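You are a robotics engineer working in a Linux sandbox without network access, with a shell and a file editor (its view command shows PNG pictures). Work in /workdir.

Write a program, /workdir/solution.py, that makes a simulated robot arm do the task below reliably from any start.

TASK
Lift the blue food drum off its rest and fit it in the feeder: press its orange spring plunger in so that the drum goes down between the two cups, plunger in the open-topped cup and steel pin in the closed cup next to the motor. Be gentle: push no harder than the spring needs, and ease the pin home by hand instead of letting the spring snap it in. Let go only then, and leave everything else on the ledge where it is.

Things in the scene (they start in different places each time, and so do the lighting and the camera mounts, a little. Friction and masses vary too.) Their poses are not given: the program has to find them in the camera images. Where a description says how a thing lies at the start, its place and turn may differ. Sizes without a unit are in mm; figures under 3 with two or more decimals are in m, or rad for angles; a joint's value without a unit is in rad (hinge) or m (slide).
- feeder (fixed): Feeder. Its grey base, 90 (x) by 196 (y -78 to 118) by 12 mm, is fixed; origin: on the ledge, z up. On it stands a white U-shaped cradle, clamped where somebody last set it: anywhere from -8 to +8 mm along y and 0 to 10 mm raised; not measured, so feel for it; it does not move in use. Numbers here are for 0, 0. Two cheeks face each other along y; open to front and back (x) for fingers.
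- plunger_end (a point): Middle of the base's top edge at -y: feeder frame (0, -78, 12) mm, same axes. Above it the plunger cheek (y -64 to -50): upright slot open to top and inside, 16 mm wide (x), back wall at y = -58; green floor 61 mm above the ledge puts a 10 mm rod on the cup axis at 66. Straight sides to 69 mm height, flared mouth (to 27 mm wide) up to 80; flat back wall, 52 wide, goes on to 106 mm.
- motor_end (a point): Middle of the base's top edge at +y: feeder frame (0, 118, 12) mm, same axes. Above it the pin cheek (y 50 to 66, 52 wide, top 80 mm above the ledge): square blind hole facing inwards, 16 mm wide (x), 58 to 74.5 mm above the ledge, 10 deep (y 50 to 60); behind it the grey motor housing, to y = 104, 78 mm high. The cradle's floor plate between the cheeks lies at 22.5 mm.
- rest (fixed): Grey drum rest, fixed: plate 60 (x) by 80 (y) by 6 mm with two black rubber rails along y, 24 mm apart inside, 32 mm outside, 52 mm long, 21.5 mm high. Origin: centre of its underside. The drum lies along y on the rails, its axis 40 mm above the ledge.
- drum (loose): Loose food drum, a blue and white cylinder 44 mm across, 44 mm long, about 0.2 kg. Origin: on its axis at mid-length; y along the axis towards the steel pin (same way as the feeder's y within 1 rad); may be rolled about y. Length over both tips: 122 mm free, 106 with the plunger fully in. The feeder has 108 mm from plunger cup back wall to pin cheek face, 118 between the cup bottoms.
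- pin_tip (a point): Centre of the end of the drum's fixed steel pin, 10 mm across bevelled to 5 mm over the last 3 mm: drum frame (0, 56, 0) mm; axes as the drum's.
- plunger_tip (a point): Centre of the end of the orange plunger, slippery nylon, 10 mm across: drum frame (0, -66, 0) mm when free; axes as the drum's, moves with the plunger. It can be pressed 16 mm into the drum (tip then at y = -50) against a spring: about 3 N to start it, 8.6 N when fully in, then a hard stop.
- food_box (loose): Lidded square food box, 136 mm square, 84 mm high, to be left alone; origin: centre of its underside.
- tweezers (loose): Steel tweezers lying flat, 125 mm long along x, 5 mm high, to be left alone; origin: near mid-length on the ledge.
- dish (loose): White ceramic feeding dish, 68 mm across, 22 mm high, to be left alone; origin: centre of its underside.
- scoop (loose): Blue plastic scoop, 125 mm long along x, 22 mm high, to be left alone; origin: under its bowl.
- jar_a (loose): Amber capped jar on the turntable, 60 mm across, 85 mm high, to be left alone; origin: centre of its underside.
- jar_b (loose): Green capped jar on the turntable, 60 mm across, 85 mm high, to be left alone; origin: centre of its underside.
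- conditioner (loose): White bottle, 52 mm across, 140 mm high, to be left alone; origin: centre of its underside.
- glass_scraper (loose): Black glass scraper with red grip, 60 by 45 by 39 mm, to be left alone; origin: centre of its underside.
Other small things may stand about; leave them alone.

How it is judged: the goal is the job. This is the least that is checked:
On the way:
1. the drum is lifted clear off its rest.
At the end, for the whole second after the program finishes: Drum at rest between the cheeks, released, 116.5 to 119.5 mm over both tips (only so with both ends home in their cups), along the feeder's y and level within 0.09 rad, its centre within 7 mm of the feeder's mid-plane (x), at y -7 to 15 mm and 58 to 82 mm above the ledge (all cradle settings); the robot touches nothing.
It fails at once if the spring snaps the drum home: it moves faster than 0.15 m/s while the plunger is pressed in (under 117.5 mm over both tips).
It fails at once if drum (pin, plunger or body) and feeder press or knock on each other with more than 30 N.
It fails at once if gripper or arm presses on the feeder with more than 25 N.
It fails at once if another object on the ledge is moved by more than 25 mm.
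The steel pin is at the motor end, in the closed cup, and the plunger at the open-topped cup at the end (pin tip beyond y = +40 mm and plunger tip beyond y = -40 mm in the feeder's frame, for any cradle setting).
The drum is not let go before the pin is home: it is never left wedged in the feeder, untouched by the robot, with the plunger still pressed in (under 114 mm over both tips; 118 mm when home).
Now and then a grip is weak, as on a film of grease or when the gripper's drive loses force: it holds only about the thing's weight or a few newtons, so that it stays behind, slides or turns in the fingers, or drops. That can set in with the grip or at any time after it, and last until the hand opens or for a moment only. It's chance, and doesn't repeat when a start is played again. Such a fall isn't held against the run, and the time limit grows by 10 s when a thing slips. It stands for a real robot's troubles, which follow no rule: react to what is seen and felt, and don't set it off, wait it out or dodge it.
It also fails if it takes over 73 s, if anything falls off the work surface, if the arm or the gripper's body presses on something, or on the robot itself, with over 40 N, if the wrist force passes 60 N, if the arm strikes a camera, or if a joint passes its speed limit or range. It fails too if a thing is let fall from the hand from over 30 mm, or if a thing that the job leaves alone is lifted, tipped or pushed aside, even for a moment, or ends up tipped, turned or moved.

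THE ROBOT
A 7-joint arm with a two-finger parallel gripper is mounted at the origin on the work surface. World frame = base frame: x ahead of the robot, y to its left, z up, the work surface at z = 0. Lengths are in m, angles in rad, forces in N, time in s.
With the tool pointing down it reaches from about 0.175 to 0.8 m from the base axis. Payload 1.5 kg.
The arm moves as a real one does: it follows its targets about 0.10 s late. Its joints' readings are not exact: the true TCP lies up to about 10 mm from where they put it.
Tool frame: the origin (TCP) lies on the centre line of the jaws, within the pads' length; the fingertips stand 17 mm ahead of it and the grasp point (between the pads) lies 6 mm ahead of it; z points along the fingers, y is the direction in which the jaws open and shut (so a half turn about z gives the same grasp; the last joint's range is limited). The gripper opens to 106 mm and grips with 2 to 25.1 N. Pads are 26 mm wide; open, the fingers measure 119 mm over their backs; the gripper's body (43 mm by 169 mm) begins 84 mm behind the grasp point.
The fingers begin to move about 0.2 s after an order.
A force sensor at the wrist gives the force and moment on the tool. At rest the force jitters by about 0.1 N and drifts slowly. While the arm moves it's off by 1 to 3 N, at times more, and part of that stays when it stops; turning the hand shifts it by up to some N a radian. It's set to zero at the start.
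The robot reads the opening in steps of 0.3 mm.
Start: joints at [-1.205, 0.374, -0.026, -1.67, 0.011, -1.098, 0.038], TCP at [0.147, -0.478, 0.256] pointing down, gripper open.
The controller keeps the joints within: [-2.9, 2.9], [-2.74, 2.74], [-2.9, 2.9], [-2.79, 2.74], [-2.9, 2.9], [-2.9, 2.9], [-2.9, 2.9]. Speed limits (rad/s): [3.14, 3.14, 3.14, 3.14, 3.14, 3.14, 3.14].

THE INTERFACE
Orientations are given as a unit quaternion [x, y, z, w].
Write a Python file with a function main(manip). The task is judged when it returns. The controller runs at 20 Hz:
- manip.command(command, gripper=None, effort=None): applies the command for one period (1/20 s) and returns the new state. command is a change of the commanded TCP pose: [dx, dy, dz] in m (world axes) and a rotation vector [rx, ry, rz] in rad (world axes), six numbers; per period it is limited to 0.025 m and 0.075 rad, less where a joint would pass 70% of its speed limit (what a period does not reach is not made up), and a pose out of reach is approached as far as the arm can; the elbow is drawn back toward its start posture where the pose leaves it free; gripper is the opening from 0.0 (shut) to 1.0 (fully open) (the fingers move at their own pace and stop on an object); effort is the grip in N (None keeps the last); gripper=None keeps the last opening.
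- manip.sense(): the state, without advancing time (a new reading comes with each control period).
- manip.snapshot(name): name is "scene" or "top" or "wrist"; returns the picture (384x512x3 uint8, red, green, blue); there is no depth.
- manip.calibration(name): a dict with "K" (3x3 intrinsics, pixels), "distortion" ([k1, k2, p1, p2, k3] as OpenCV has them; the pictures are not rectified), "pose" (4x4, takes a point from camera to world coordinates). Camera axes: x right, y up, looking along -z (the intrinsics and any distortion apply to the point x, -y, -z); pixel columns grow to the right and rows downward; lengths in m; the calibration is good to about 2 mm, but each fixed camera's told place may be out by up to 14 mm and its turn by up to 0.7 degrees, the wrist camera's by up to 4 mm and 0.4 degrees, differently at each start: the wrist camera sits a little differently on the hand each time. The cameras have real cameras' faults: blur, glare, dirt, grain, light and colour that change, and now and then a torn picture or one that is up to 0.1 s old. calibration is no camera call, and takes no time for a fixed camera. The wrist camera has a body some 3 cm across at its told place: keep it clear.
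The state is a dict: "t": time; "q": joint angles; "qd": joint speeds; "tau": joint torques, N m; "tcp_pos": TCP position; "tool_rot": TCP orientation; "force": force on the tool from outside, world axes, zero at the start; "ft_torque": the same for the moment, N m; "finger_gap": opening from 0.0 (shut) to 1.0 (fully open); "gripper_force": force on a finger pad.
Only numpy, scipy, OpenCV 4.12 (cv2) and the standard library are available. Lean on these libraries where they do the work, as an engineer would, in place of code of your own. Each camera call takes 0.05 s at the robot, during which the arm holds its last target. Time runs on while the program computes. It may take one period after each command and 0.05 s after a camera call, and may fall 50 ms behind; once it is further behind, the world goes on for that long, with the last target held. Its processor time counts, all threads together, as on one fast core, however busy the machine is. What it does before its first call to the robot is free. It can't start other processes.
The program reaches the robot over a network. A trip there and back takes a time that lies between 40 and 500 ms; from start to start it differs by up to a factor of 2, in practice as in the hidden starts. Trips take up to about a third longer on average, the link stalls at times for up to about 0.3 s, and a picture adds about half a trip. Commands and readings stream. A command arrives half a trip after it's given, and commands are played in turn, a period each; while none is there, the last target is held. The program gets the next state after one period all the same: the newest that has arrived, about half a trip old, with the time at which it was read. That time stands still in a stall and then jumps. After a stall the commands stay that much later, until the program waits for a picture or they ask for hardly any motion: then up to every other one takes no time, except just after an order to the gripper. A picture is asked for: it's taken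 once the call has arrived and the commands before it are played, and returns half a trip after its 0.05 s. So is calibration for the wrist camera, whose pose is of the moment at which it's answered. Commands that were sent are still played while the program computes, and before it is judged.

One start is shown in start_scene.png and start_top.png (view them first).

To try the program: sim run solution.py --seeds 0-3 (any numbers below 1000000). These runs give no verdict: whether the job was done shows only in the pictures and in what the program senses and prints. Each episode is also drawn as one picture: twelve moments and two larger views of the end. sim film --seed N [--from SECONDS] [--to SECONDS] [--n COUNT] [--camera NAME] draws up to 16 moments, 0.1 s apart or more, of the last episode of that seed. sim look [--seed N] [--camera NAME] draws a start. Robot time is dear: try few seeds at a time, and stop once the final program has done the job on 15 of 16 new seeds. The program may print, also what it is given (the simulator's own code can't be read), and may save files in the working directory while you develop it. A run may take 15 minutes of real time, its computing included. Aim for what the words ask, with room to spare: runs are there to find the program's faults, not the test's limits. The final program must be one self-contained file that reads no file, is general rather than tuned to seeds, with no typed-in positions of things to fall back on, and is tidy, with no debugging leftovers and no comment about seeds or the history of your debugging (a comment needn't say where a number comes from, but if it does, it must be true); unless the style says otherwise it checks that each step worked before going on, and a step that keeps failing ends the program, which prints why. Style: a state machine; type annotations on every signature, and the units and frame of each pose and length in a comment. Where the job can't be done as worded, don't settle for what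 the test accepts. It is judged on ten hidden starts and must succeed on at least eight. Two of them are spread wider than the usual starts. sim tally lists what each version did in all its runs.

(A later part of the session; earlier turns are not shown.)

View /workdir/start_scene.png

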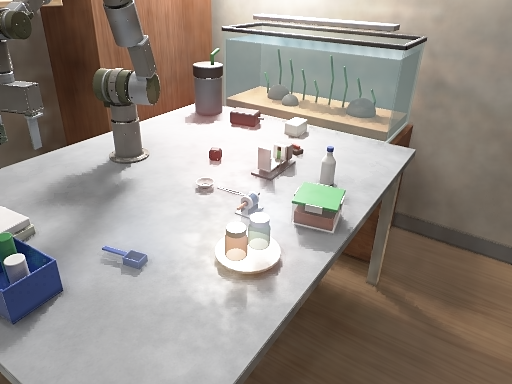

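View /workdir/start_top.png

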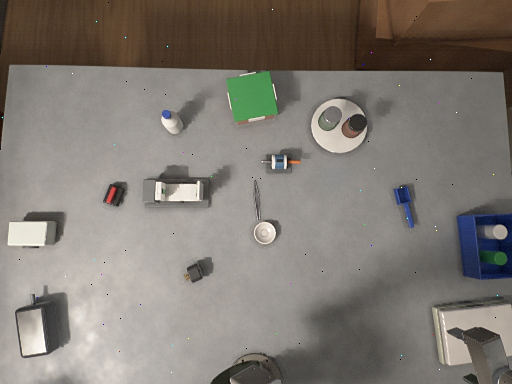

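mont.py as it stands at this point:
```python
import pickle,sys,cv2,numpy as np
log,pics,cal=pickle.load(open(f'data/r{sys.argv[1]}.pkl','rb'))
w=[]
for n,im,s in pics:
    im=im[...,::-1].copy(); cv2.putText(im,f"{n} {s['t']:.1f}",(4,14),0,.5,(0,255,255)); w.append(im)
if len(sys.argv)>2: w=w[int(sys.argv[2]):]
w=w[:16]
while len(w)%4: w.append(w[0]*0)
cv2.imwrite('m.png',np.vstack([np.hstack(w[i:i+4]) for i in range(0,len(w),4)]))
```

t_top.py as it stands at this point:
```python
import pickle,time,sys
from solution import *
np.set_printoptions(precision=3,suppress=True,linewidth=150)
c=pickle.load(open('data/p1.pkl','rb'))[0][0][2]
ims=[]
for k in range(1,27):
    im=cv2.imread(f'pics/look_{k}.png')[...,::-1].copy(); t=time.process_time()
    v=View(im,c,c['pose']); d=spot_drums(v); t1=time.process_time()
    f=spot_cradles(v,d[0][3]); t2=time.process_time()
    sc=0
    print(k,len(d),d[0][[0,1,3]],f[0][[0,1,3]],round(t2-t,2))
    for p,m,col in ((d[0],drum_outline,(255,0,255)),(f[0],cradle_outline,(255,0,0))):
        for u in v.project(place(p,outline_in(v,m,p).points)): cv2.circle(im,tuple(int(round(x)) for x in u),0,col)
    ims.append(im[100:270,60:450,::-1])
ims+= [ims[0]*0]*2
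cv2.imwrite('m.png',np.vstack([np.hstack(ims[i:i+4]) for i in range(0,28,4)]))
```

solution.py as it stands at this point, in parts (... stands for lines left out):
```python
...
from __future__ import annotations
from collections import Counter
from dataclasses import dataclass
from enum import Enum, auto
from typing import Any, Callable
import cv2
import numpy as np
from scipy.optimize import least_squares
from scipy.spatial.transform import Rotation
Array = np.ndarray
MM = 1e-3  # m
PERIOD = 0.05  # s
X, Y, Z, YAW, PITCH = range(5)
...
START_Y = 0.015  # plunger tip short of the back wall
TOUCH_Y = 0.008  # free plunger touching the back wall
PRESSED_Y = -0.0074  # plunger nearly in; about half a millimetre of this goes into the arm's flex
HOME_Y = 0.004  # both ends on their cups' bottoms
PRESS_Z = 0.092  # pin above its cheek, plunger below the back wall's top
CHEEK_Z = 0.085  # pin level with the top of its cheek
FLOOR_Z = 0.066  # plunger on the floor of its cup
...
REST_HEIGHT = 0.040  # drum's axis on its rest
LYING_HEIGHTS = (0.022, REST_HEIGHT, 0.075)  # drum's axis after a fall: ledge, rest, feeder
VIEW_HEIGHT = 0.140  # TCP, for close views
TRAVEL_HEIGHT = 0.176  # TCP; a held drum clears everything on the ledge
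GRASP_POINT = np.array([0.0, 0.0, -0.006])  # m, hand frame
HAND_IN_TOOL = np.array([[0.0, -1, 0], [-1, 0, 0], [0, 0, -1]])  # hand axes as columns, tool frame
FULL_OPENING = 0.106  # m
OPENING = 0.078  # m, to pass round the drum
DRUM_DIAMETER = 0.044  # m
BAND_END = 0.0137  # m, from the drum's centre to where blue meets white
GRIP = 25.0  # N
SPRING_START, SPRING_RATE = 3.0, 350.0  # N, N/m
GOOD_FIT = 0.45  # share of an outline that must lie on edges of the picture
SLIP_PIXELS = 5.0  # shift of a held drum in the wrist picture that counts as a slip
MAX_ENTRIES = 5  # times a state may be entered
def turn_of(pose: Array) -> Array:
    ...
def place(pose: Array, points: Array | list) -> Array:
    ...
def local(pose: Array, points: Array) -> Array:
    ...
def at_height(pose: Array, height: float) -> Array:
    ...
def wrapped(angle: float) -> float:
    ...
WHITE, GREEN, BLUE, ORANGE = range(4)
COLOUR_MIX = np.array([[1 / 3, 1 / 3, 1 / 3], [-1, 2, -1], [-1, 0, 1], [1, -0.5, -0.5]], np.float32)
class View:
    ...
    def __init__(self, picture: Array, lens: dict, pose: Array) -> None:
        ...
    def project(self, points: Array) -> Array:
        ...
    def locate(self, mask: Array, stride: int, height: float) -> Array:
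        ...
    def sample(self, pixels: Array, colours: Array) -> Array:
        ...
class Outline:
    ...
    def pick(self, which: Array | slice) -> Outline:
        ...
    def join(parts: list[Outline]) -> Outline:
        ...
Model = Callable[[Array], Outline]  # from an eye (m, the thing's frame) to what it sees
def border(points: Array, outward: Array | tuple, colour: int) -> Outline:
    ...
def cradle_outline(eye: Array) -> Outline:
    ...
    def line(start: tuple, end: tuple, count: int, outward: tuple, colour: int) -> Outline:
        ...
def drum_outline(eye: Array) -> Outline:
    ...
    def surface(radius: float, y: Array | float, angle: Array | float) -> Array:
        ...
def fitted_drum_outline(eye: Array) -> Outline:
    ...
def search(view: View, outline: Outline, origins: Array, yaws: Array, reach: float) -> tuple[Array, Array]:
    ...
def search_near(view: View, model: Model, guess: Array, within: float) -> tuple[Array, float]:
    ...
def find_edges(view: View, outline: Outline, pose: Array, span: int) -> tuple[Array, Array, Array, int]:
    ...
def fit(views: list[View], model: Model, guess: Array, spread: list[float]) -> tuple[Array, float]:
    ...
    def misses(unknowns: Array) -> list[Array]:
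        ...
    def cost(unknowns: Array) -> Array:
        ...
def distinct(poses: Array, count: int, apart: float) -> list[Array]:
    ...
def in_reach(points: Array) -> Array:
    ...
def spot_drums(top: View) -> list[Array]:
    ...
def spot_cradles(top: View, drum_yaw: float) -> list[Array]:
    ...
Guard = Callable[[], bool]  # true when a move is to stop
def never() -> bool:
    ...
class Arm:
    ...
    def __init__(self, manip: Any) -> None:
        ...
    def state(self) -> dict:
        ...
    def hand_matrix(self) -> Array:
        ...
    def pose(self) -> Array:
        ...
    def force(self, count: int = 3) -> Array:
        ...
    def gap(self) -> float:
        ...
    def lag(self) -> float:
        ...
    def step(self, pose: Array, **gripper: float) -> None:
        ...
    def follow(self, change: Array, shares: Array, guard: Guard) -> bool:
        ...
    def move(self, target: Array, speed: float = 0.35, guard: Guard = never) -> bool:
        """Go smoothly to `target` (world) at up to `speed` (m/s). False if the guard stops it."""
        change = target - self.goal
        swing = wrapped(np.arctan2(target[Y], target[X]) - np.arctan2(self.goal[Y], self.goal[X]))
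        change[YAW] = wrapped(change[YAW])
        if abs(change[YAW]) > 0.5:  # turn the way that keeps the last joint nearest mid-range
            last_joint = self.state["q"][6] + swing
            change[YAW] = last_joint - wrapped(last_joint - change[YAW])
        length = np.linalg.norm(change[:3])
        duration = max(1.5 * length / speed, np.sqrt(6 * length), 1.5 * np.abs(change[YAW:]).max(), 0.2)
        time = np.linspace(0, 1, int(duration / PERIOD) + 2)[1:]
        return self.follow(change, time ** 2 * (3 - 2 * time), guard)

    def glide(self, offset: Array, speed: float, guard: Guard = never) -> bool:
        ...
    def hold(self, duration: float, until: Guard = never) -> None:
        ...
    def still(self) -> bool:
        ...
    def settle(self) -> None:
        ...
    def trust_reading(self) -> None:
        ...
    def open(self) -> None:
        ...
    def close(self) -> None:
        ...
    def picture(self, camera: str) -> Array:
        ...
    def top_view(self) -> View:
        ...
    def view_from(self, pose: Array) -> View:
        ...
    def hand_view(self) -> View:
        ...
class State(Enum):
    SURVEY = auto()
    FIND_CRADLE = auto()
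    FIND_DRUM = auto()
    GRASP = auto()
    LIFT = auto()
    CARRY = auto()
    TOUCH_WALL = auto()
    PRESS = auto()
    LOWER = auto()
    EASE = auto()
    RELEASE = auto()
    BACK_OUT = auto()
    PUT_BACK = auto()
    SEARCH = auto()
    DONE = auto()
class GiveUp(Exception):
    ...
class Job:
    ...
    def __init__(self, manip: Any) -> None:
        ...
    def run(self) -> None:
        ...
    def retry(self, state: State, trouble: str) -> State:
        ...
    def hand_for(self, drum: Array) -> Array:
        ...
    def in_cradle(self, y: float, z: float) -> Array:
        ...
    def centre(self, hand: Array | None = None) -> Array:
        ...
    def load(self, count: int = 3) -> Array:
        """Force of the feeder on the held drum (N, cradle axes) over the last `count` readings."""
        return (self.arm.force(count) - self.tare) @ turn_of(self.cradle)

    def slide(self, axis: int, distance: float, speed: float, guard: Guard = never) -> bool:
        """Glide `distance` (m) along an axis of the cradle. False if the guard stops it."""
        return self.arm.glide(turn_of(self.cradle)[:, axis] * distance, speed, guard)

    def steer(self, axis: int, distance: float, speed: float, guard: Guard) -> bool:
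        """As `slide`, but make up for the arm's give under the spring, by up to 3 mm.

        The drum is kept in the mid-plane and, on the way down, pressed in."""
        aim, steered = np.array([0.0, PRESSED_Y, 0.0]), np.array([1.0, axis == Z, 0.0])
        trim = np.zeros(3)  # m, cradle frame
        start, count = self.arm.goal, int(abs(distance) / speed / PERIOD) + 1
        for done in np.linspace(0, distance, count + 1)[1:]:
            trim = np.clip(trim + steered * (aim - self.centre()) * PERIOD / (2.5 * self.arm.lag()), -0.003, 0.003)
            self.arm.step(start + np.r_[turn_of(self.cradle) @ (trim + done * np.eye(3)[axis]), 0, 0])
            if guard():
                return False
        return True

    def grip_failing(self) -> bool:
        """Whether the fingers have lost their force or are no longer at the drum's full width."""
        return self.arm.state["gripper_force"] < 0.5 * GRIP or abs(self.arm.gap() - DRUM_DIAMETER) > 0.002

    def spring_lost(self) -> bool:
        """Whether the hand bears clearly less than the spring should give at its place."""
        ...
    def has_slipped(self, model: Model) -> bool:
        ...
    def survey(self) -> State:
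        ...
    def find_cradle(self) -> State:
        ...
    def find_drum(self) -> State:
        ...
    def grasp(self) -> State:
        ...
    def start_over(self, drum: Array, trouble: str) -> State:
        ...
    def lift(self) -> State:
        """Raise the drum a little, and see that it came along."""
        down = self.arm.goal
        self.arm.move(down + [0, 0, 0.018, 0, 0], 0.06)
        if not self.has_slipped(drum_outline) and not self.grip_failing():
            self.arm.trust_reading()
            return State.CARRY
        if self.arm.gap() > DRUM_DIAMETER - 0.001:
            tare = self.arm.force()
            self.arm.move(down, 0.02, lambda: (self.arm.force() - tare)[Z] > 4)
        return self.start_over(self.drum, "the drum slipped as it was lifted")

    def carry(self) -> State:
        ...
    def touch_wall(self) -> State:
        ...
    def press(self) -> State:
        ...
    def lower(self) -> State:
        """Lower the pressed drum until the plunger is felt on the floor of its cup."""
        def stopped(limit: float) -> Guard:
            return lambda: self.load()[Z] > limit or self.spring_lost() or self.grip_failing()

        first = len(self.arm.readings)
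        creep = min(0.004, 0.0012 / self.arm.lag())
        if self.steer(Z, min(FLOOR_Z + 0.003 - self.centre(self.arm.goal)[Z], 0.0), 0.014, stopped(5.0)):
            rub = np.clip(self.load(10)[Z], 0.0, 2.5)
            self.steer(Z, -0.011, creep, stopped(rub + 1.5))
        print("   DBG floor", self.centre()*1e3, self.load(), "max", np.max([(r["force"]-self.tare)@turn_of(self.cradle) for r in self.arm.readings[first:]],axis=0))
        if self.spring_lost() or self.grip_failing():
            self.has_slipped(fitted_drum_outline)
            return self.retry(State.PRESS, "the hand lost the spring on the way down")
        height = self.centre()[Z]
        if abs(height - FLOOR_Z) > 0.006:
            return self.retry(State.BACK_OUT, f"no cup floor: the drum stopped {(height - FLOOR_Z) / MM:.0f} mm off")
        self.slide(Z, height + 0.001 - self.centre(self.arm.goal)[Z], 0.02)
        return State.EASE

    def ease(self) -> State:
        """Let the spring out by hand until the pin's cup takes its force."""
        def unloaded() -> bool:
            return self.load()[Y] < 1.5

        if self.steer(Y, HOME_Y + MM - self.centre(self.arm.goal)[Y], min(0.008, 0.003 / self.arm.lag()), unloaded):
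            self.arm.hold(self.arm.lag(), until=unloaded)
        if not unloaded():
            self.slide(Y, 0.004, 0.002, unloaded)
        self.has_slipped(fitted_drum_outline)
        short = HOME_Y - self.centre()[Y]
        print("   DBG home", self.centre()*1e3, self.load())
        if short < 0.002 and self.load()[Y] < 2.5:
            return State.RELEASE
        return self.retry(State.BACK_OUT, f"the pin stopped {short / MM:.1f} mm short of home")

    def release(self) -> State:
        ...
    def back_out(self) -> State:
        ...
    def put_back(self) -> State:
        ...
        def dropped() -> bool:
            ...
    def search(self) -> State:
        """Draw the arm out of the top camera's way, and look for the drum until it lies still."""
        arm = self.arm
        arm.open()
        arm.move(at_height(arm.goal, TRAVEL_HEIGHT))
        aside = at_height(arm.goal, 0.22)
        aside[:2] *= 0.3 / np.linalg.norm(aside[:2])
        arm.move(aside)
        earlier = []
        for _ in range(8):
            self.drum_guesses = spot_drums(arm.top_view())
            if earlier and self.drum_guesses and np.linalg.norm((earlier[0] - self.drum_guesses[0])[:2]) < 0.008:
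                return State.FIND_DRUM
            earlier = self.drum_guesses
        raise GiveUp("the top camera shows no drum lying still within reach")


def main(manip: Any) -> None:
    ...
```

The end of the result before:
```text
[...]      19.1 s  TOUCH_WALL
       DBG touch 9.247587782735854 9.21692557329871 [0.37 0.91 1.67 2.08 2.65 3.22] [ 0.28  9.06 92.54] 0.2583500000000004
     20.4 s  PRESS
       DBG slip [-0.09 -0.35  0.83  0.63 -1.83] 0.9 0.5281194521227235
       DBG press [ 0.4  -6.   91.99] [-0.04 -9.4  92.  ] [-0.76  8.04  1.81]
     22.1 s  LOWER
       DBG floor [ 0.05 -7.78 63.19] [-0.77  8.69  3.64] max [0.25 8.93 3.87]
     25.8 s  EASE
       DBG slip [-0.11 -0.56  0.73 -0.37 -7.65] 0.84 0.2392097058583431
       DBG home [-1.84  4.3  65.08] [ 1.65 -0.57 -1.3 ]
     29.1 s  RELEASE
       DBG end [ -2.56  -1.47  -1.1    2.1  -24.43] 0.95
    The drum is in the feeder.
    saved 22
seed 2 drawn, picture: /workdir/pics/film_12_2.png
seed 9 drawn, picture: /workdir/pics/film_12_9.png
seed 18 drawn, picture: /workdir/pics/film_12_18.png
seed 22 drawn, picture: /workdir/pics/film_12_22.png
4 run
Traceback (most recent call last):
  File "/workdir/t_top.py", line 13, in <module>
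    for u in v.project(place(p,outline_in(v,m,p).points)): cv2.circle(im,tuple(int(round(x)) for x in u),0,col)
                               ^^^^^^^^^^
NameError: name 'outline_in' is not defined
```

```bash
cd /workdir; python3 - <<'E'
s=open('solution.py').read()
def rep(a,b):
    global s
    assert s.count(a)==1,a
    s=s.replace(a,b)
i=s.index("    def steer("); j=s.index("    def grip_failing")
s=s[:i]+'''    def sink(self, height: float, speed: float, guard: Guard) -> bool:
        """Lower the pressed drum to `height` (m, cradle frame). False if the guard stops it.

        The arm gives under the spring, so x and y are steered by the readings, by up to 3 mm."""
        start, trim = self.arm.goal, np.zeros(2)
        depth = max(self.centre(start)[Z] - height, 0.0)
        for down in np.linspace(0, depth, int(depth / speed / PERIOD) + 2)[1:]:
            error = [0.0, PRESSED_Y] - self.centre()[:2]
            trim = np.clip(trim + error * PERIOD / (2.5 * self.arm.lag()), -0.003, 0.003)
            self.arm.step(start + np.r_[turn_of(self.cradle) @ np.r_[trim, -down], 0, 0])
            if guard():
                return False
        return True

'''+s[j:]
rep("self.steer(Z, min(FLOOR_Z + 0.003 - self.centre(self.arm.goal)[Z], 0.0), 0.014","self.sink(FLOOR_Z + 0.002, 0.014")
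rep("self.steer(Z, -0.011, creep","self.sink(FLOOR_Z - 0.010, creep")
rep("""        if self.steer(Y, HOME_Y + MM - self.centre(self.arm.goal)[Y], min(0.008, 0.003 / self.arm.lag()), unloaded):""",
"""        way = np.r_[[0.0, HOME_Y + MM] - self.centre(self.arm.goal)[:2], 0.0]
        if self.arm.glide(turn_of(self.cradle) @ way, min(0.008, 0.003 / self.arm.lag()), unloaded):""")
open('solution.py','w').write(s)
E
sed -i 's/outline_in(v,m,p)/m(local(p,v.eye))/' t_top.py; OMP_NUM_THREADS=1 python3 t_top.py
cat > fault.sh <<'E'
#!/bin/bash
# usage: fault.sh seed method delay kind duration
cat solution.py rec.py > dev.py
cat >> dev.py <<P
_F=dict(left=None,on=False,used=False,dur=$5*20)
_m=Job.$2
def _p(self):
    if not _F['used']: _F['used']=True; _F['left']=int($3*20)
    return _m(self)
Job.$2=_p
_c=_Rec.command
def _cmd(s,c,gripper=None,effort=None):
    if _F['left'] is not None:
        _F['left']-=1
        if _F['left']<0:
            _F['left']=None; _F['on']=True; print('   FAULT on')
    if _F['on']:
        _F['dur']-=1
        if gripper: _F['on']=False; effort=25
        elif _F['dur']<0: _F['on']=False; effort=25; gripper=0.
        elif '$4'=='drop': gripper=.5
        else: effort=2
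    r=_c(s,c,gripper,effort)
    if '$4'=='grease' and r['gripper_force']>1: r=dict(r,gripper_force=25.)
    return r
_Rec.command=_cmd
P
sim run dev.py --seeds $1
E
chmod +x fault.sh; ./fault.sh 4 lift 0 grease 99; ./fault.sh 7 carry 1.6 drop 0.6
```

```text
1 1 [ 0.614  0.248 -0.342] [ 0.503 -0.122  0.283] 0.84
2 3 [ 0.461 -0.127 -0.742] [ 0.461  0.271 -0.317] 1.45
3 1 [ 0.546  0.281 -0.142] [ 0.495 -0.284 -0.042] 0.82
4 1 [ 0.49  -0.198 -0.142] [ 0.524  0.159 -0.317] 1.0
5 1 [ 0.558  0.278 -0.042] [ 0.6   -0.238 -0.142] 0.7
6 2 [ 0.624 -0.165 -0.242] [ 0.554  0.235 -0.217] 1.14
7 1 [0.587 0.158 0.158] [ 0.407 -0.084 -0.192] 0.84
8 3 [ 0.586 -0.16  -0.042] [0.564 0.308 0.133] 1.49
9 2 [0.497 0.301 0.258] [ 0.615 -0.096  0.158] 1.08
10 2 [ 0.571 -0.156  0.158] [ 0.587  0.216 -0.267] 0.87
11 1 [ 0.496 -0.186 -0.342] [ 0.442  0.274 -0.317] 0.58
12 2 [ 0.553  0.168 -0.342] [ 0.413 -0.228 -0.242] 0.86
13 2 [ 0.589  0.251 -0.842] [ 0.568 -0.204 -0.217] 0.77
14 1 [0.656 0.146 0.258] [ 0.535 -0.239  0.233] 1.15
15 2 [ 0.516 -0.292 -0.342] [ 0.476  0.208 -0.367] 0.91
16 1 [0.42  0.194 0.158] [ 0.558 -0.316 -0.142] 1.14
17 1 [ 0.408 -0.285  0.058] [ 0.637  0.119 -0.167] 0.65
18 1 [0.626 0.102 0.058] [ 0.515 -0.205 -0.317] 1.38
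19 1 [0.543 0.165 0.158] [ 0.409 -0.186 -0.342] 0.74
20 3 [0.524 0.152 0.558] [ 0.493 -0.167 -0.017] 0.97
21 1 [ 0.604 -0.081 -0.342] [ 0.614  0.163 -0.317] 0.82
22 1 [0.514 0.213 0.758] [ 0.52  -0.153  0.058] 0.91
23 1 [ 0.636 -0.06   0.158] [ 0.499  0.163 -0.342] 0.61
24 1 [ 0.486  0.222 -0.242] [ 0.508 -0.149  0.008] 0.72
25 1 [ 0.61  -0.078  0.358] [ 0.58   0.092 -0.067] 1.27
26 1 [ 0.531 -0.124 -0.542] [0.474 0.125 0.083] 0.51
seed 4: ran (42.51 s, 1.09 s of it while the program computed)
  peaks (forces smoothed over 0.04 s; joint_speed as a share of its limit): {'wrist_N': 10.01, 'joint_speed': 0.4}
  printed:
      0.0 s  SURVEY
      1.2 s  FIND_CRADLE
       DBG wide [ 530.09  140.12    7.58 -304.24    0.07] 0.921875
       DBG cradle [ 530.62  141.39    6.21 -306.53   -0.81] 0.984375
      8.1 s  FIND_DRUM
       DBG first [ 504.9  -213.81   32.46 -112.81   -0.09] 0.9615384615384616
       DBG drum [ 504.62 -214.46   32.97 -112.7    -0.14] 0.9615384615384616
     11.5 s  GRASP
       DBG held [ 0.   -0.44 -6.04  0.    0.  ] [ 0.18 -0.08 -5.2  -1.51 -0.43] 0.8382352941176471 [1.41 0.09 1.09] 0.04365323645970937 [-0.36  0.75  0.   -1.73 -0.   -0.66  1.33]
     14.1 s  LIFT
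       FAULT on
       DBG slip [-0.06 -0.11 -0.91  6.41 -4.85] 0.8840579710144928 1.5399169045280132
             the drum slipped as it was lifted
     17.9 s  FIND_DRUM
       DBG first [ 504.96 -213.71   31.43 -116.39  -28.25] 0.9615384615384616
       DBG drum [ 504.48 -215.41   34.11 -113.97  -27.59] 0.9583333333333334
     20.2 s  GRASP
       DBG held [ 0.15 -0.4  -6.07  0.    0.  ] [ 0.13  0.91 -6.19  3.32 -0.41] 0.9104477611940298 [ 1.08 -0.03  0.66] 0.04365323645970937 [-0.36  0.75 -0.   -1.73  0.   -0.67  1.32]
     22.9 s  LIFT
       DBG slip [-0.12  0.05  0.1   3.62 -0.02] 0.8805970149253731 0.3460692411418904
     23.9 s  CARRY
       DBG slip [ 0.02  0.22  0.64 -0.48 28.76] 0.8787878787878788 0.9170267083153476
     28.7 s  TOUCH_WALL
       DBG touch 9.262358778904478 9.222742680276403 [0.97 1.01 1.39 2.2  2.57 3.03] [-0.24  9.14 91.98] 0.2541500000000009
     29.9 s  PRESS
       DBG slip [ 0.04 -1.03  1.66 -0.94  2.88] 0.8775510204081632 0.6799030331147264
       DBG press [-0.32 -5.34 92.01] [ 0.02 -9.4  92.  ] [-0.46  7.93 -1.46]
     31.6 s  LOWER
       DBG floor [ 0.01 -7.4  63.56] [-0.55  8.31  4.22] max [0.28 8.85 4.61]
     35.8 s  EASE
       DBG slip [ 0.08 -0.53  1.    0.1   2.5 ] 0.8775510204081632 0.21790958886896306
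       DBG home [ 0.05  4.3  64.37] [-0.2  -1.51  2.59]
     39.4 s  RELEASE
       DBG end [-0.91 -1.19 -0.15  5.84 -7.78] 0.9
    The drum is in the feeder.
    saved 4
seed 4 drawn, picture: /workdir/pics/film_13_4.png
1 run
seed 7: ran (77.08 s, 1.81 s of it while the program computed)
  peaks (forces smoothed over 0.04 s; joint_speed as a share of its limit): {'wrist_N': 20.3, 'joint_speed': 0.59}
  printed:
      0.0 s  SURVEY
      1.3 s  FIND_CRADLE
       DBG wide [ 414.65  -96.34    7.39 -205.03    0.06] 0.953125
       DBG cradle [ 415.24  -95.68    6.61 -204.99   -0.65] 0.8589743589743589
      7.4 s  FIND_DRUM
       DBG first [586.04 149.13  36.95 203.29  -0.03] 0.9487179487179487
       DBG drum [586.19 148.28  38.31 202.57  -0.06] 0.9358974358974359
     10.4 s  GRASP
       DBG held [ 0.   -0.47 -6.1   0.    0.  ] [ 1.17  0.09 -6.58 -1.68 -0.08] 0.8142857142857143 [-2.52 -0.33  2.76] 0.04365323645970937 [ 0.25  0.81  0.06 -1.56 -0.06 -0.78  1.7 ]
     13.4 s  LIFT
       DBG slip [ 0.12  0.29 -0.05  2.4   8.9 ] 0.8840579710144928 0.9482210686616668
     14.4 s  CARRY
       FAULT on
             the grip gave way on the way to the feeder
     16.3 s  PUT_BACK
             the drum fell
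     17.1 s  SEARCH
     20.1 s  FIND_DRUM
       DBG first [ 359.87  -37.76   24.96 1367.08 -390.24] 0.8333333333333334
       DBG drum [ 362.19  -37.93   29.02 1379.29 -420.13] 0.8205128205128205
     24.7 s  GRASP
       DBG held [ 1.23 -0.28 -5.78  0.    0.  ] [ 1.48 -0.05 -8.17 -0.29  0.39] 0.618421052631579 [ 0.09  0.2  -1.25] 0.04365323645970937 [ 0.08  0.6  -0.07 -2.57  0.13  0.44  0.1 ]
     27.3 s  LIFT
       DBG slip [ 0.07  1.02 -0.66  0.66 36.12] 0.6756756756756757 3.152140200109386
     28.3 s  CARRY
       DBG slip [-0.28 -0.55  2.23  2.72 30.27] 0.8169014084507042 1.2089759519426764
     34.9 s  TOUCH_WALL
       DBG touch 5.846899134925431 5.7958321321554624 [0.4  0.85 1.26 2.1  2.74 3.12] [ 0.12  5.61 92.28] 0.23330000000000198
     36.5 s  PRESS
       DBG slip [-0.1  -0.09  1.6  -1.81 31.78] 0.9074074074074074 0.5295307366776569
       DBG press [-0.04 -6.08 91.78] [-0.05 -9.4  92.  ] [ 0.32  8.33 -2.09]
     38.1 s  LOWER
       DBG floor [ 0.15 -7.68 68.26] [-0.27  8.13  4.37] max [0.44 8.85 4.7 ]
     40.6 s  EASE
       DBG slip [-0.06 -0.02  1.3  -0.62 24.05] 0.8703703703703703 0.60781126851424
       DBG home [-0.68 -4.94 69.9 ] [ 2.73 -4.28 -4.01]
             the pin stopped 8.9 mm short of home
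     42.1 s  BACK_OUT
     46.7 s  PUT_BACK
             the drum is back on its rest
     53.9 s  FIND_DRUM
       DBG first [584.94 153.54  35.53 206.22  -2.7 ] 0.9743589743589743
       DBG drum [585.77 150.65  40.38 206.26 -36.77] 0.8846153846153846
     56.4 s  GRASP
       DBG held [ 1.29  0.09 -6.18  0.    0.  ] [ 1.34  2.46 -8.33  0.24 -0.15] 0.8955223880597015 [0.79 0.3  0.35] 0.04365323645970937 [ 0.27  0.81  0.04 -1.55 -0.04 -0.78  1.69]
     59.0 s  LIFT
       DBG slip [ 0.01  0.43 -0.39  1.75  8.83] 0.8507462686567164 1.2376556283519164
     60.0 s  CARRY
       DBG slip [ 0.16  0.47 -0.11 -2.1  27.09] 0.8656716417910447 1.3460694928886738
     64.7 s  TOUCH_WALL
       DBG touch 11.439747864444172 11.384323334201994 [0.75 0.92 1.73 2.22 3.15] [ 0.03 11.33 92.02] 0.23339999999999464
     65.5 s  PRESS
       DBG slip [-0.01 -0.59  0.96 -0.64  2.8 ] 0.8979591836734694 0.4388185189872047
       DBG press [ 0.02 -6.5  91.87] [-0.01 -9.4  92.  ] [-0.57  8.07  0.61]
     67.0 s  LOWER
       DBG floor [ 0.09 -7.6  62.31] [-0.28  8.46  4.08] max [0.29 8.59 4.71]
     70.9 s  EASE
       DBG slip [ 0.04 -0.78  1.03 -0.08 -1.41] 0.8775510204081632 0.6647475000116856
       DBG home [-0.04  4.43 63.58] [ 0.33 -0.84 -0.5 ]
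     74.0 s  RELEASE
       DBG end [-0.86 -1.53  0.59  6.11 -7.48] 0.9166666666666666
    The drum is in the feeder.
    saved 7
seed 7 drawn, picture: /workdir/pics/film_14_7.png
1 run
```

View /workdir/pics/film_14_7.png

```bash
cd /workdir; python3 mont.py 7 7; python3 -c "
import pickle,numpy as np
np.set_printoptions(precision=2,suppress=True,linewidth=150)
log,_,_=pickle.load(open('data/r4.pkl','rb'))
for c,s,g in log:
  if 14<s['t']<17.5: print(round(s['t'],2),(s['tcp_pos'][2]*1e3).round(1),round(s['finger_gap']*106,1),round(s['gripper_force'],1),s['force'],g)
"; sim tally | tail -3
```

View /workdir/m.png

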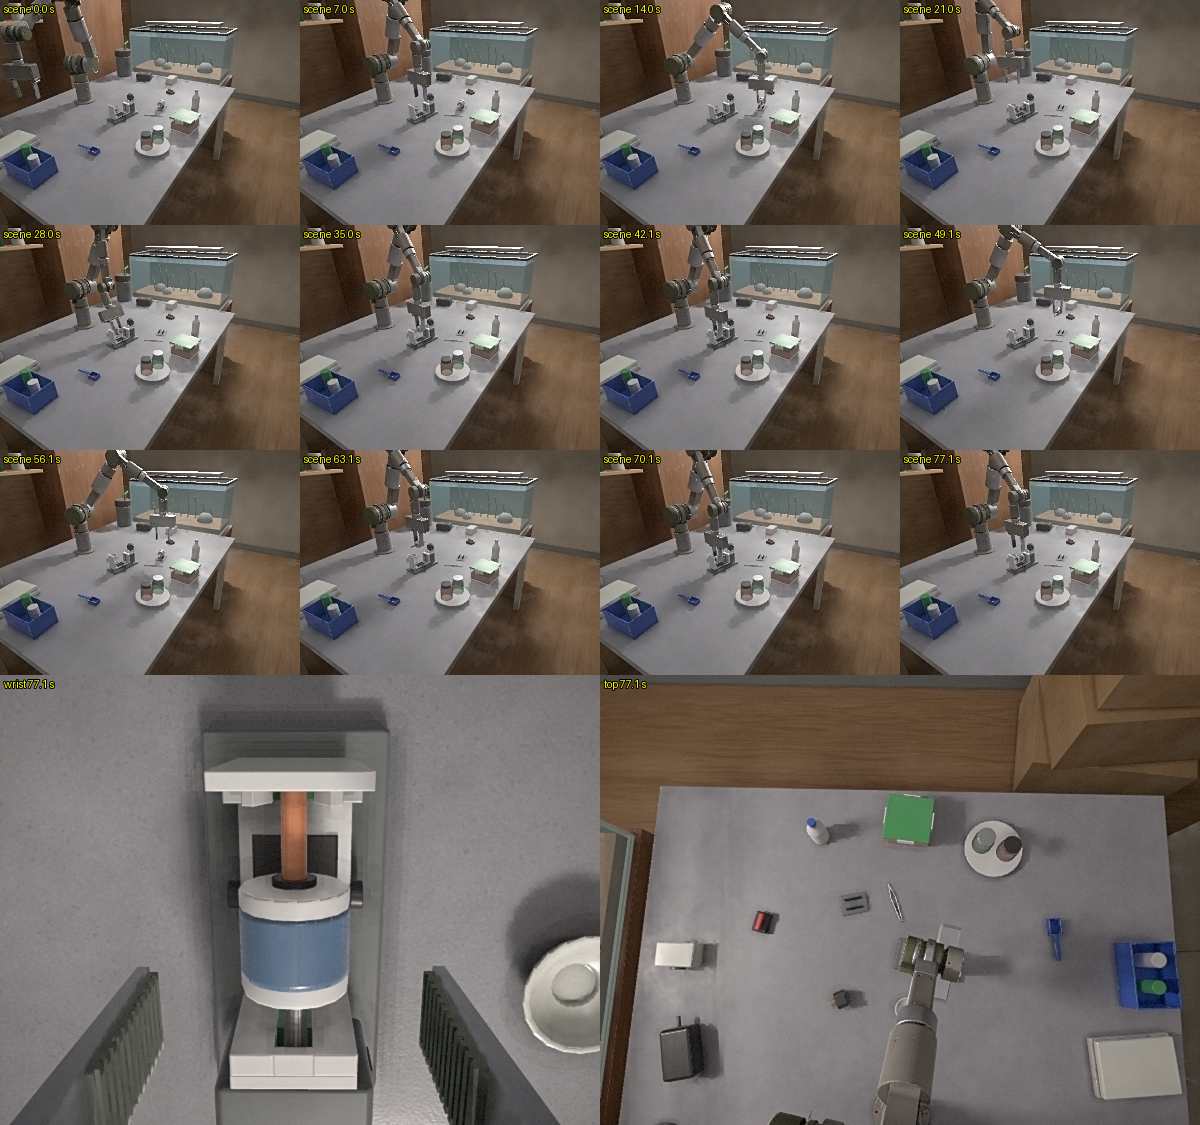

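```text
14.18 39.0 43.7 25.0 [1.9  0.71 1.26] None
14.22 39.0 44.0 2.0 [1.86 0.64 1.2 ] None
14.27 39.0 44.0 2.0 [1.96 0.89 0.86] None
14.32 39.1 44.0 2.0 [ 2.33  0.11 -0.37] None
14.38 39.7 44.0 2.0 [ 2.53  0.02 -0.72] None
14.42 41.1 44.0 2.0 [ 2.4  -0.06 -1.85] None
14.47 43.3 44.0 2.0 [-1.06  0.49 -1.41] None
14.52 45.4 44.0 2.0 [-0.18  0.48 -1.68] None
14.57 49.3 44.0 2.0 [ 0.21  0.41 -1.29] None
14.62 52.3 44.0 2.0 [ 0.18  0.79 -1.05] None
14.68 54.5 44.0 2.0 [-0.05  1.01 -1.62] None
14.72 55.8 44.0 2.0 [ 0.17  0.76 -1.87] None
14.78 56.7 44.0 2.0 [ 0.23  0.16 -1.57] None
14.82 56.8 44.0 2.0 [ 0.21  0.32 -1.91] None
14.88 56.6 44.0 2.0 [ 0.12  0.51 -2.19] None
14.93 56.7 44.0 2.0 [ 0.13  0.57 -1.96] None
14.97 56.8 44.0 2.0 [ 0.29  0.3  -1.9 ] None
15.16 56.9 44.0 2.0 [ 0.15  0.26 -2.18] None
15.22 56.9 44.0 2.0 [ 0.01  0.46 -1.98] None
15.26 56.9 44.0 2.0 [ 0.28  0.24 -2.01] None
15.31 56.9 44.0 2.0 [ 0.34  0.32 -2.1 ] None
15.36 56.9 44.0 2.0 [ 0.15  0.26 -2.05] None
15.41 56.9 44.0 2.0 [ 0.07  0.33 -1.87] None
15.46 56.8 44.0 2.0 [-0.03  0.44 -1.69] None
15.51 56.4 44.0 2.0 [ 0.26  0.29 -2.03] None
15.56 55.6 44.0 2.0 [ 0.1   0.17 -1.95] None
15.62 54.8 44.0 2.0 [ 0.08  0.43 -1.8 ] None
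15.67 54.0 44.0 2.0 [ 0.44  0.4  -1.75] None
15.72 53.2 44.0 2.0 [-0.    0.28 -1.5 ] None
15.77 52.3 44.0 2.0 [-0.13  0.42 -1.64] None
15.82 51.4 44.0 2.0 [-0.16  0.57 -1.63] None
15.87 50.5 44.0 2.0 [ 0.81 -0.09 -2.66] None
15.92 49.3 44.0 2.0 [ 0.35  0.37 -1.97] None
15.97 48.2 44.0 2.0 [-0.22  0.77 -2.05] None
15.98 47.9 44.0 2.0 [-0.16  0.5  -1.96] None
15.98 47.9 44.0 2.0 [-0.16  0.5  -1.96] None
16.11 45.6 44.0 2.0 [ 0.12  0.51 -2.09] None
16.17 45.0 44.0 2.0 [-0.36  0.64 -0.91] None
16.22 44.9 44.0 2.0 [-0.24  0.66 -1.13] None
16.26 44.6 44.0 2.0 [-0.62  1.21  2.65] None
16.32 44.3 44.0 2.0 [-1.37  1.3   4.18] None
16.37 43.5 44.0 2.0 [-1.22  1.13  4.1 ] None
16.42 42.5 44.0 2.0 [-1.29  1.17  4.41] 0.7358490566037736
16.46 41.9 44.0 2.0 [-1.15  0.87  4.35] None
16.52 41.1 43.7 25.1 [-1.09  1.23  8.14] None
16.56 41.0 43.7 25.0 [-1.38  1.61  8.05] None
16.61 41.0 43.7 25.0 [-1.59  1.79  9.42] None
16.67 41.0 43.7 25.0 [-1.6   1.88  9.35] None
16.72 41.0 44.0 3.4 [-1.53  1.92  7.44] None
16.76 40.0 48.5 0.0 [0.16 0.81 0.25] None
16.81 38.8 57.5 0.0 [-0.37  0.69 -0.17] None
16.86 38.8 67.7 0.0 [0.06 0.67 0.07] None
16.92 39.0 75.0 0.0 [0.34 0.26 0.04] None
16.95 38.8 76.5 0.0 [-0.28  0.62  0.15] None
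17.01 38.8 77.7 0.0 [-0.06  0.46  0.11] None
17.06 38.9 78.0 0.0 [-0.15  0.42  0.04] None
17.11 38.9 78.0 0.0 [-0.2   0.42  0.1 ] None
17.17 38.9 78.0 0.0 [-0.11  0.56 -0.14] None
17.21 39.7 78.0 0.0 [ 0.06  0.49 -0.46] None
17.27 43.6 78.0 0.0 [-0.46  0.27 -0.81] None
17.31 48.2 78.0 0.0 [-0.42  0.89 -0.26] None
17.37 56.8 78.0 0.0 [0.07 0.52 0.03] None
17.41 63.9 78.0 0.0 [ 0.18 -0.09 -0.32] None
17.46 73.1 78.0 0.0 [ 0.47 -0.64 -0.78] None
version 6, dev.py: 1 runs, on seeds 4; peak wrist force 10 N, highest fall 0 mm, largest shift of a thing to be left alone 0 mm
version 7, dev.py: 1 runs, on seeds 7; peak wrist force 20 N, highest fall 41 mm, largest shift of a thing to be left alone 31 mm
The program as it stands hasn't run.
```

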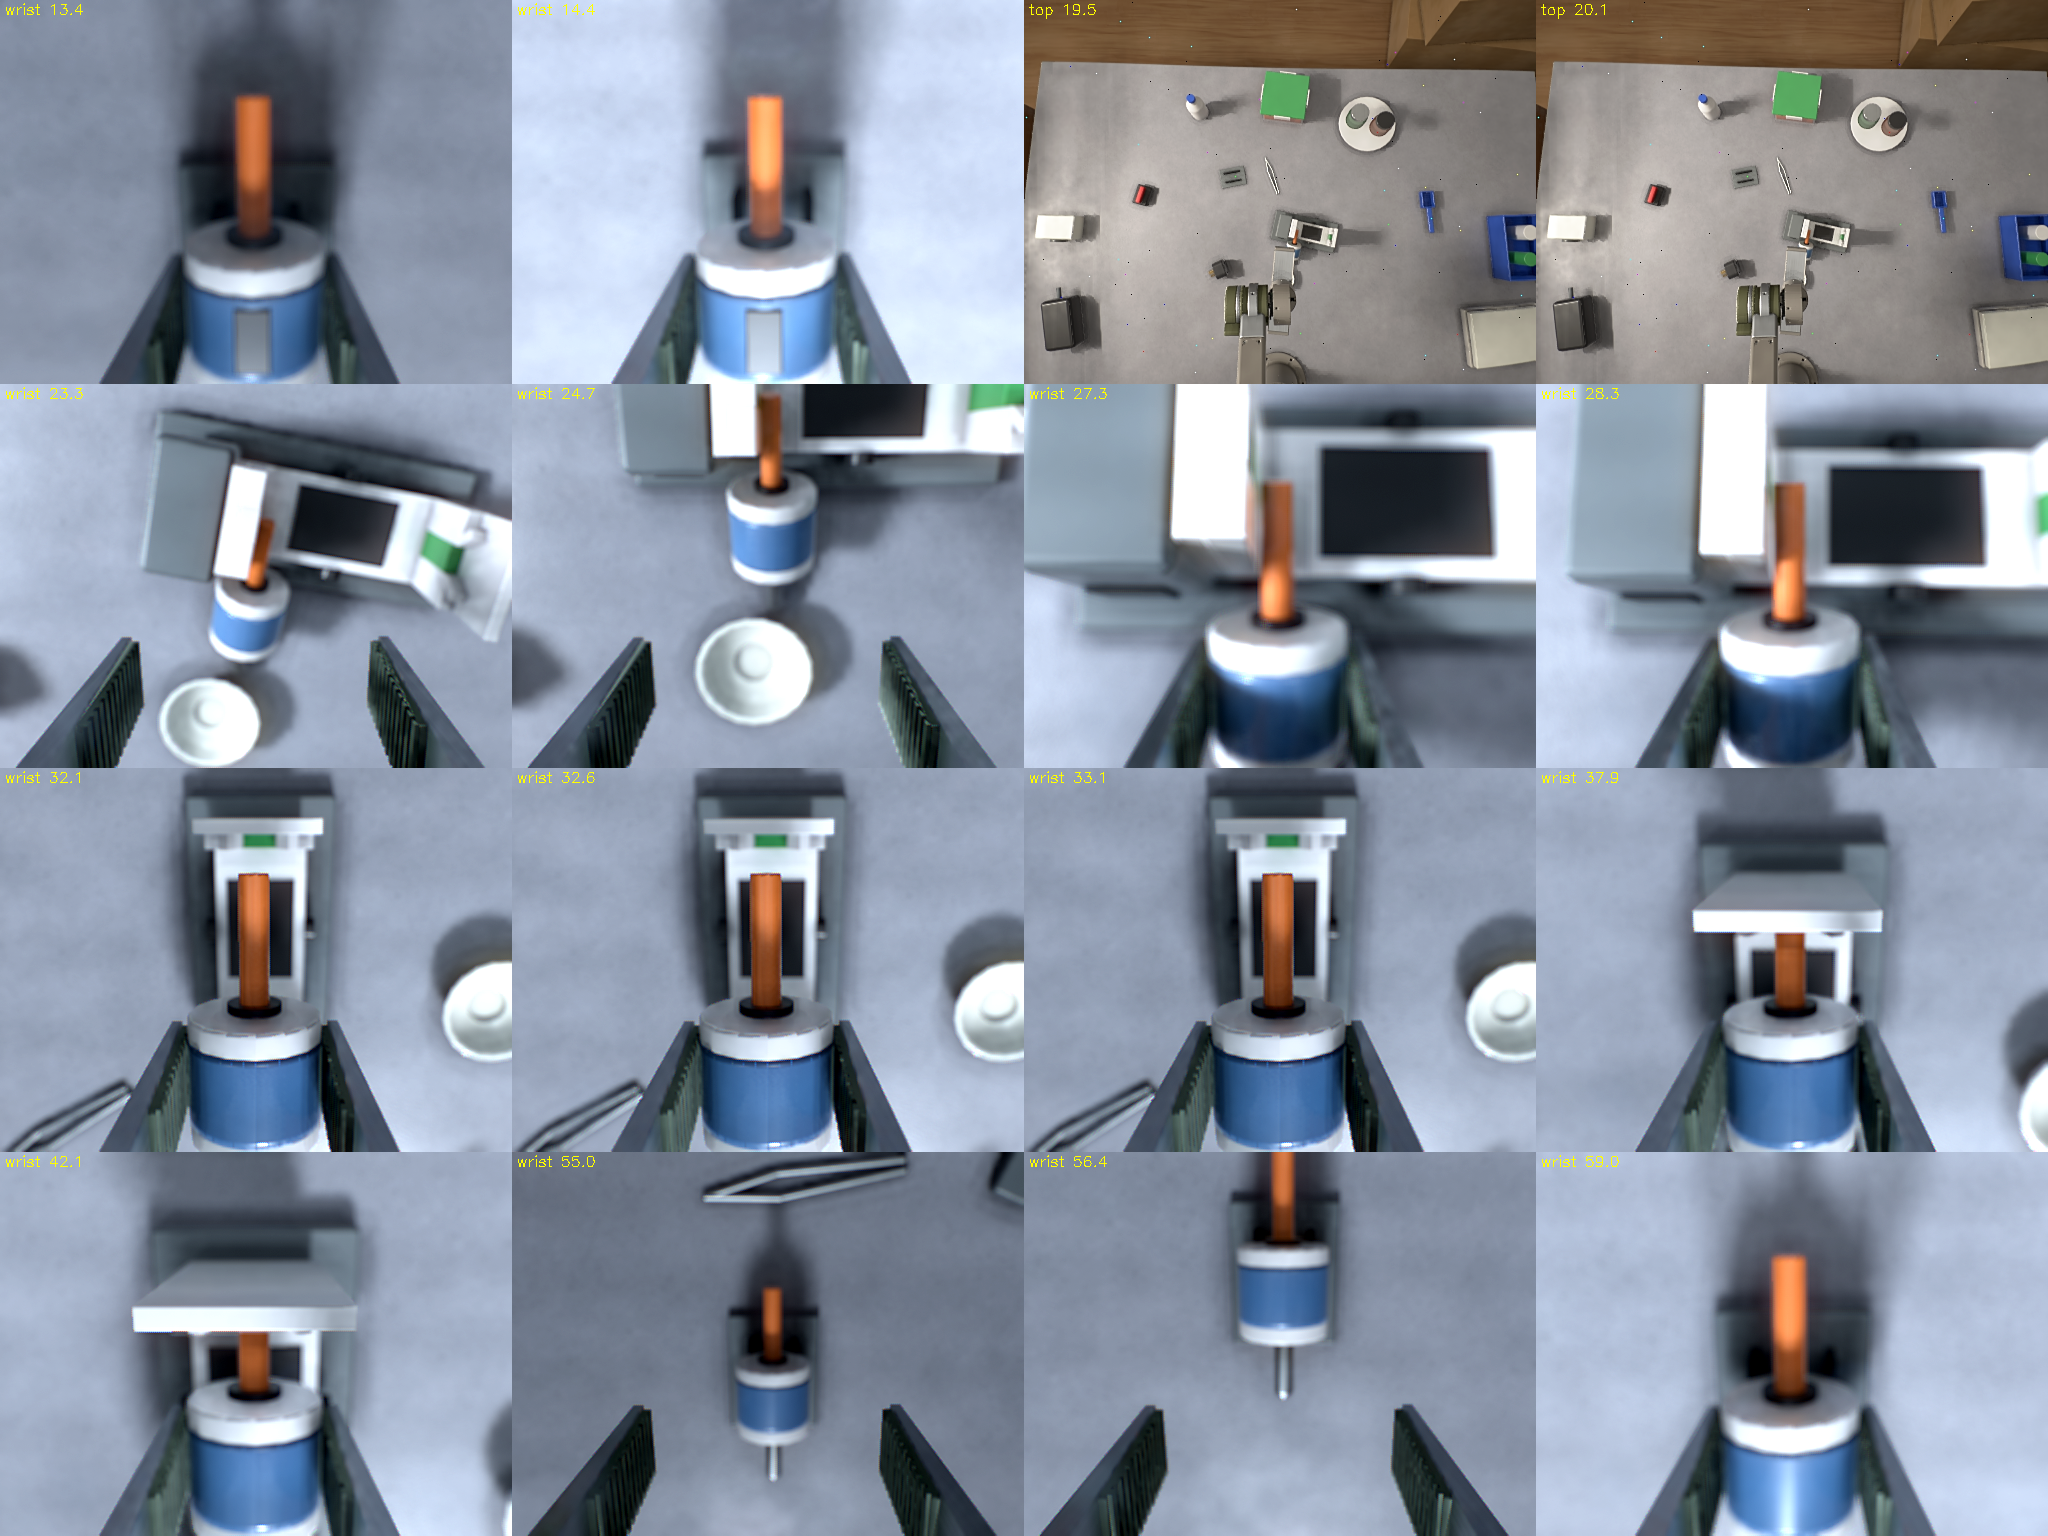

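```bash
cd /workdir; python3 - <<'E'
s=open('solution.py').read()
def rep(a,b):
    global s
    assert s.count(a)==1,a
    s=s.replace(a,b)
rep("""        change[YAW] = wrapped(change[YAW])
        if abs(change[YAW]) > 0.5:  # turn the way that keeps the last joint nearest mid-range
            last_joint = self.state["q"][6] + swing
            change[YAW] = last_joint - wrapped(last_joint - change[YAW])
""","""        last_joint = self.state["q"][6] + swing  # turn the way that keeps it nearest mid-range
        change[YAW] = last_joint - wrapped(last_joint - change[YAW])
""")
rep("""            self.arm.trust_reading()
            return State.CARRY
""","""            self.arm.trust_reading()
            if self.drum[PITCH]:
                return self.retry(State.PUT_BACK, "the drum lay aslant, so its tilt in the hand is unsure")
            return State.CARRY
""")
i=s.index("        aside = at_height(arm.goal, 0.22)"); j=s.index("        raise GiveUp(\"the top camera shows no drum lying")
s=s[:i]+'''        side = np.copysign(1.0, arm.goal[Y])
        for bearing in (side, -side):  # rad, about the base
            yaw = arm.goal[YAW] + bearing - np.arctan2(arm.goal[Y], arm.goal[X])
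            arm.move(np.array([0.38 * np.cos(bearing), 0.38 * np.sin(bearing), 0.22, yaw, 0.0]))
            earlier = []
            for _ in range(6):
                self.drum_guesses = spot_drums(arm.top_view())
                if earlier and self.drum_guesses and np.linalg.norm((earlier[0] - self.drum_guesses[0])[:2]) < 0.008:
                    return State.FIND_DRUM
                earlier = self.drum_guesses
'''+s[j:]
open('solution.py','w').write(s)
s=open('fault.sh').read()
s=s.replace("_Rec.command=_cmd\n","""_Rec.command=_cmd
_s=_Rec.sense
def _sn(s):
    r=_s(s)
    return dict(r,gripper_force=25.) if '$4'=='grease' and r['gripper_force']>1 else r
_Rec.sense=_sn
""")
open('fault.sh','w').write(s)
E
cat solution.py > probe.py; cat >> probe.py <<'E'
def main(manip):
    np.set_printoptions(precision=3,suppress=True,linewidth=170)
    a=Arm(manip)
    for yaw in (-.6,-.8,-.95,-1.1,-1.25):
        t=np.array([.5,.3,.2,yaw,0]); a.move(t); a.settle(); print(yaw,a.pose()-t,a.state['q']); a.trust_reading()
    t[2]=.15; a.move(t); a.settle(); print(yaw,a.pose()-t,a.state['q'])
E
sim run probe.py --seeds 4; ./fault.sh 5 carry 1.0 grease 99
```

```text
seed 4: ran (10.86 s)
  peaks (forces smoothed over 0.04 s; joint_speed as a share of its limit): {'wrist_N': 1.88, 'joint_speed': 0.46}
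  printed:
    -0.6 [-0.001 -0.001  0.    -0.001 -0.001] [ 0.467  0.544  0.175 -1.546 -0.104 -1.06   2.839]
    -0.8 [-0.     0.    -0.     0.001 -0.   ] [ 0.66   0.614 -0.126 -1.457  0.082 -1.076  2.888]
    -0.95 [ 0.    -0.     0.001 -0.001  0.001] [ 0.81   0.701 -0.398 -1.383  0.283 -1.112  2.893]
    -1.1 [-0.     0.001 -0.001  0.001 -0.001] [ 0.926  0.815 -0.662 -1.32   0.506 -1.175  2.895]
    -1.25 [ 0.    -0.     0.    -0.001  0.001] [ 1.003  0.951 -0.93  -1.27   0.752 -1.273  2.896]
    -1.25 [-0.    -0.    -0.    -0.    -0.001] [ 1.     1.003 -0.897 -1.322  0.791 -1.185  2.863]
seed 4 drawn, picture: /workdir/pics/film_15_4.png
1 run
seed 5: ran (55.29 s, 1.45 s of it while the program computed)
  peaks (forces smoothed over 0.04 s; joint_speed as a share of its limit): {'wrist_N': 8.9, 'joint_speed': 0.32}
  printed:
      0.0 s  SURVEY
      1.3 s  FIND_CRADLE
       DBG wide [ 591.09 -270.27    7.36 -167.61   -0.39] 0.9358974358974359
       DBG cradle [ 591.58 -269.65    6.97 -166.72   -0.96] 0.8333333333333334
      7.1 s  FIND_DRUM
       DBG first [555.02 240.58  33.65  -5.52  -0.1 ] 0.9358974358974359
       DBG drum [554.98 240.22  34.54  -4.41  -0.17] 0.9230769230769231
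     11.1 s  GRASP
       DBG held [ 0.   -0.03 -5.68  0.    0.  ] [-0.42  1.04 -5.04 -5.77 -0.34] 0.7727272727272727 [ 2.23 -0.16 -0.61] 0.04365323645970937 [ 0.42  0.81  0.05 -1.56 -0.05 -0.77  2.07]
     13.8 s  LIFT
       DBG slip [ -0.06  -0.05  -0.16   3.92 -12.77] 0.8636363636363636 0.8039759423572832
     14.7 s  CARRY
       FAULT on
       DBG slip [ 0.22  0.42 -0.31 -8.86  6.02] 0.7846153846153846 1.2234596115099805
     20.2 s  TOUCH_WALL
       DBG touch 9.125723932562174 9.051676198498518 [0.63 1.2  1.65 2.31 2.74] [ 0.24  8.98 92.14] 0.27915000000000034
     21.4 s  PRESS
       DBG slip [-0.47 -0.22  0.69  2.69  8.93] 0.45652173913043476 0.3201275494415654
       DBG press [-0.09 -1.07 92.18] [-0.24 -1.32 92.  ] [ 0.13  3.58 -0.34]
             the drum slipped against the spring
     22.3 s  BACK_OUT
     23.1 s  PUT_BACK
             the drum is back on its rest
     29.9 s  FIND_DRUM
       DBG first [555.57 235.05  33.33 -57.35   7.39] 0.9615384615384616
       DBG drum [555.47 234.2   34.8  -56.35  15.28] 0.9166666666666666
     32.3 s  GRASP
       DBG held [-0.57 -0.12 -6.14  0.    0.  ] [-0.97  1.15 -6.03 13.94 -0.23] 0.8208955223880597 [-0.52  0.2   1.13] 0.04365323645970937 [ 0.42  0.81  0.04 -1.56 -0.04 -0.77  2.1 ]
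     35.0 s  LIFT
       DBG slip [ 0.29 -0.04  0.37 -5.41  3.24] 0.8181818181818182 0.2121182971387725
     36.0 s  CARRY
       DBG slip [-0.27 -0.39  1.52  0.17 26.67] 0.8484848484848485 1.0810881554244816
     41.6 s  TOUCH_WALL
       DBG touch 8.174554236133943 8.139235715601714 [0.54 0.73 1.48 1.89 2.45 2.96] [ 0.23  8.07 92.02] 0.2708499999999988
     43.0 s  PRESS
       DBG slip [ 0.39  0.16  0.17 -5.31  4.98] 0.8125 0.7762526056376373
       DBG press [ 0.54 -5.05 91.61] [ 0.19 -9.4  92.  ] [-0.65  7.24  0.93]
     44.6 s  LOWER
       DBG floor [ 0.1  -7.72 62.75] [-0.96  8.52  3.6 ] max [0.14 8.69 3.93]
     48.4 s  EASE
       DBG slip [ 0.19  0.14  0.39 -8.82 11.08] 0.7291666666666666 0.9034458142324411
       DBG home [-0.04  4.27 64.16] [ 0.69 -0.66 -2.21]
     52.1 s  RELEASE
       DBG end [ -0.15  -1.04  -1.55 -17.37 -21.46] 0.85
    The drum is in the feeder.
    saved 5
seed 5 drawn, picture: /workdir/pics/film_16_5.png
1 run
```

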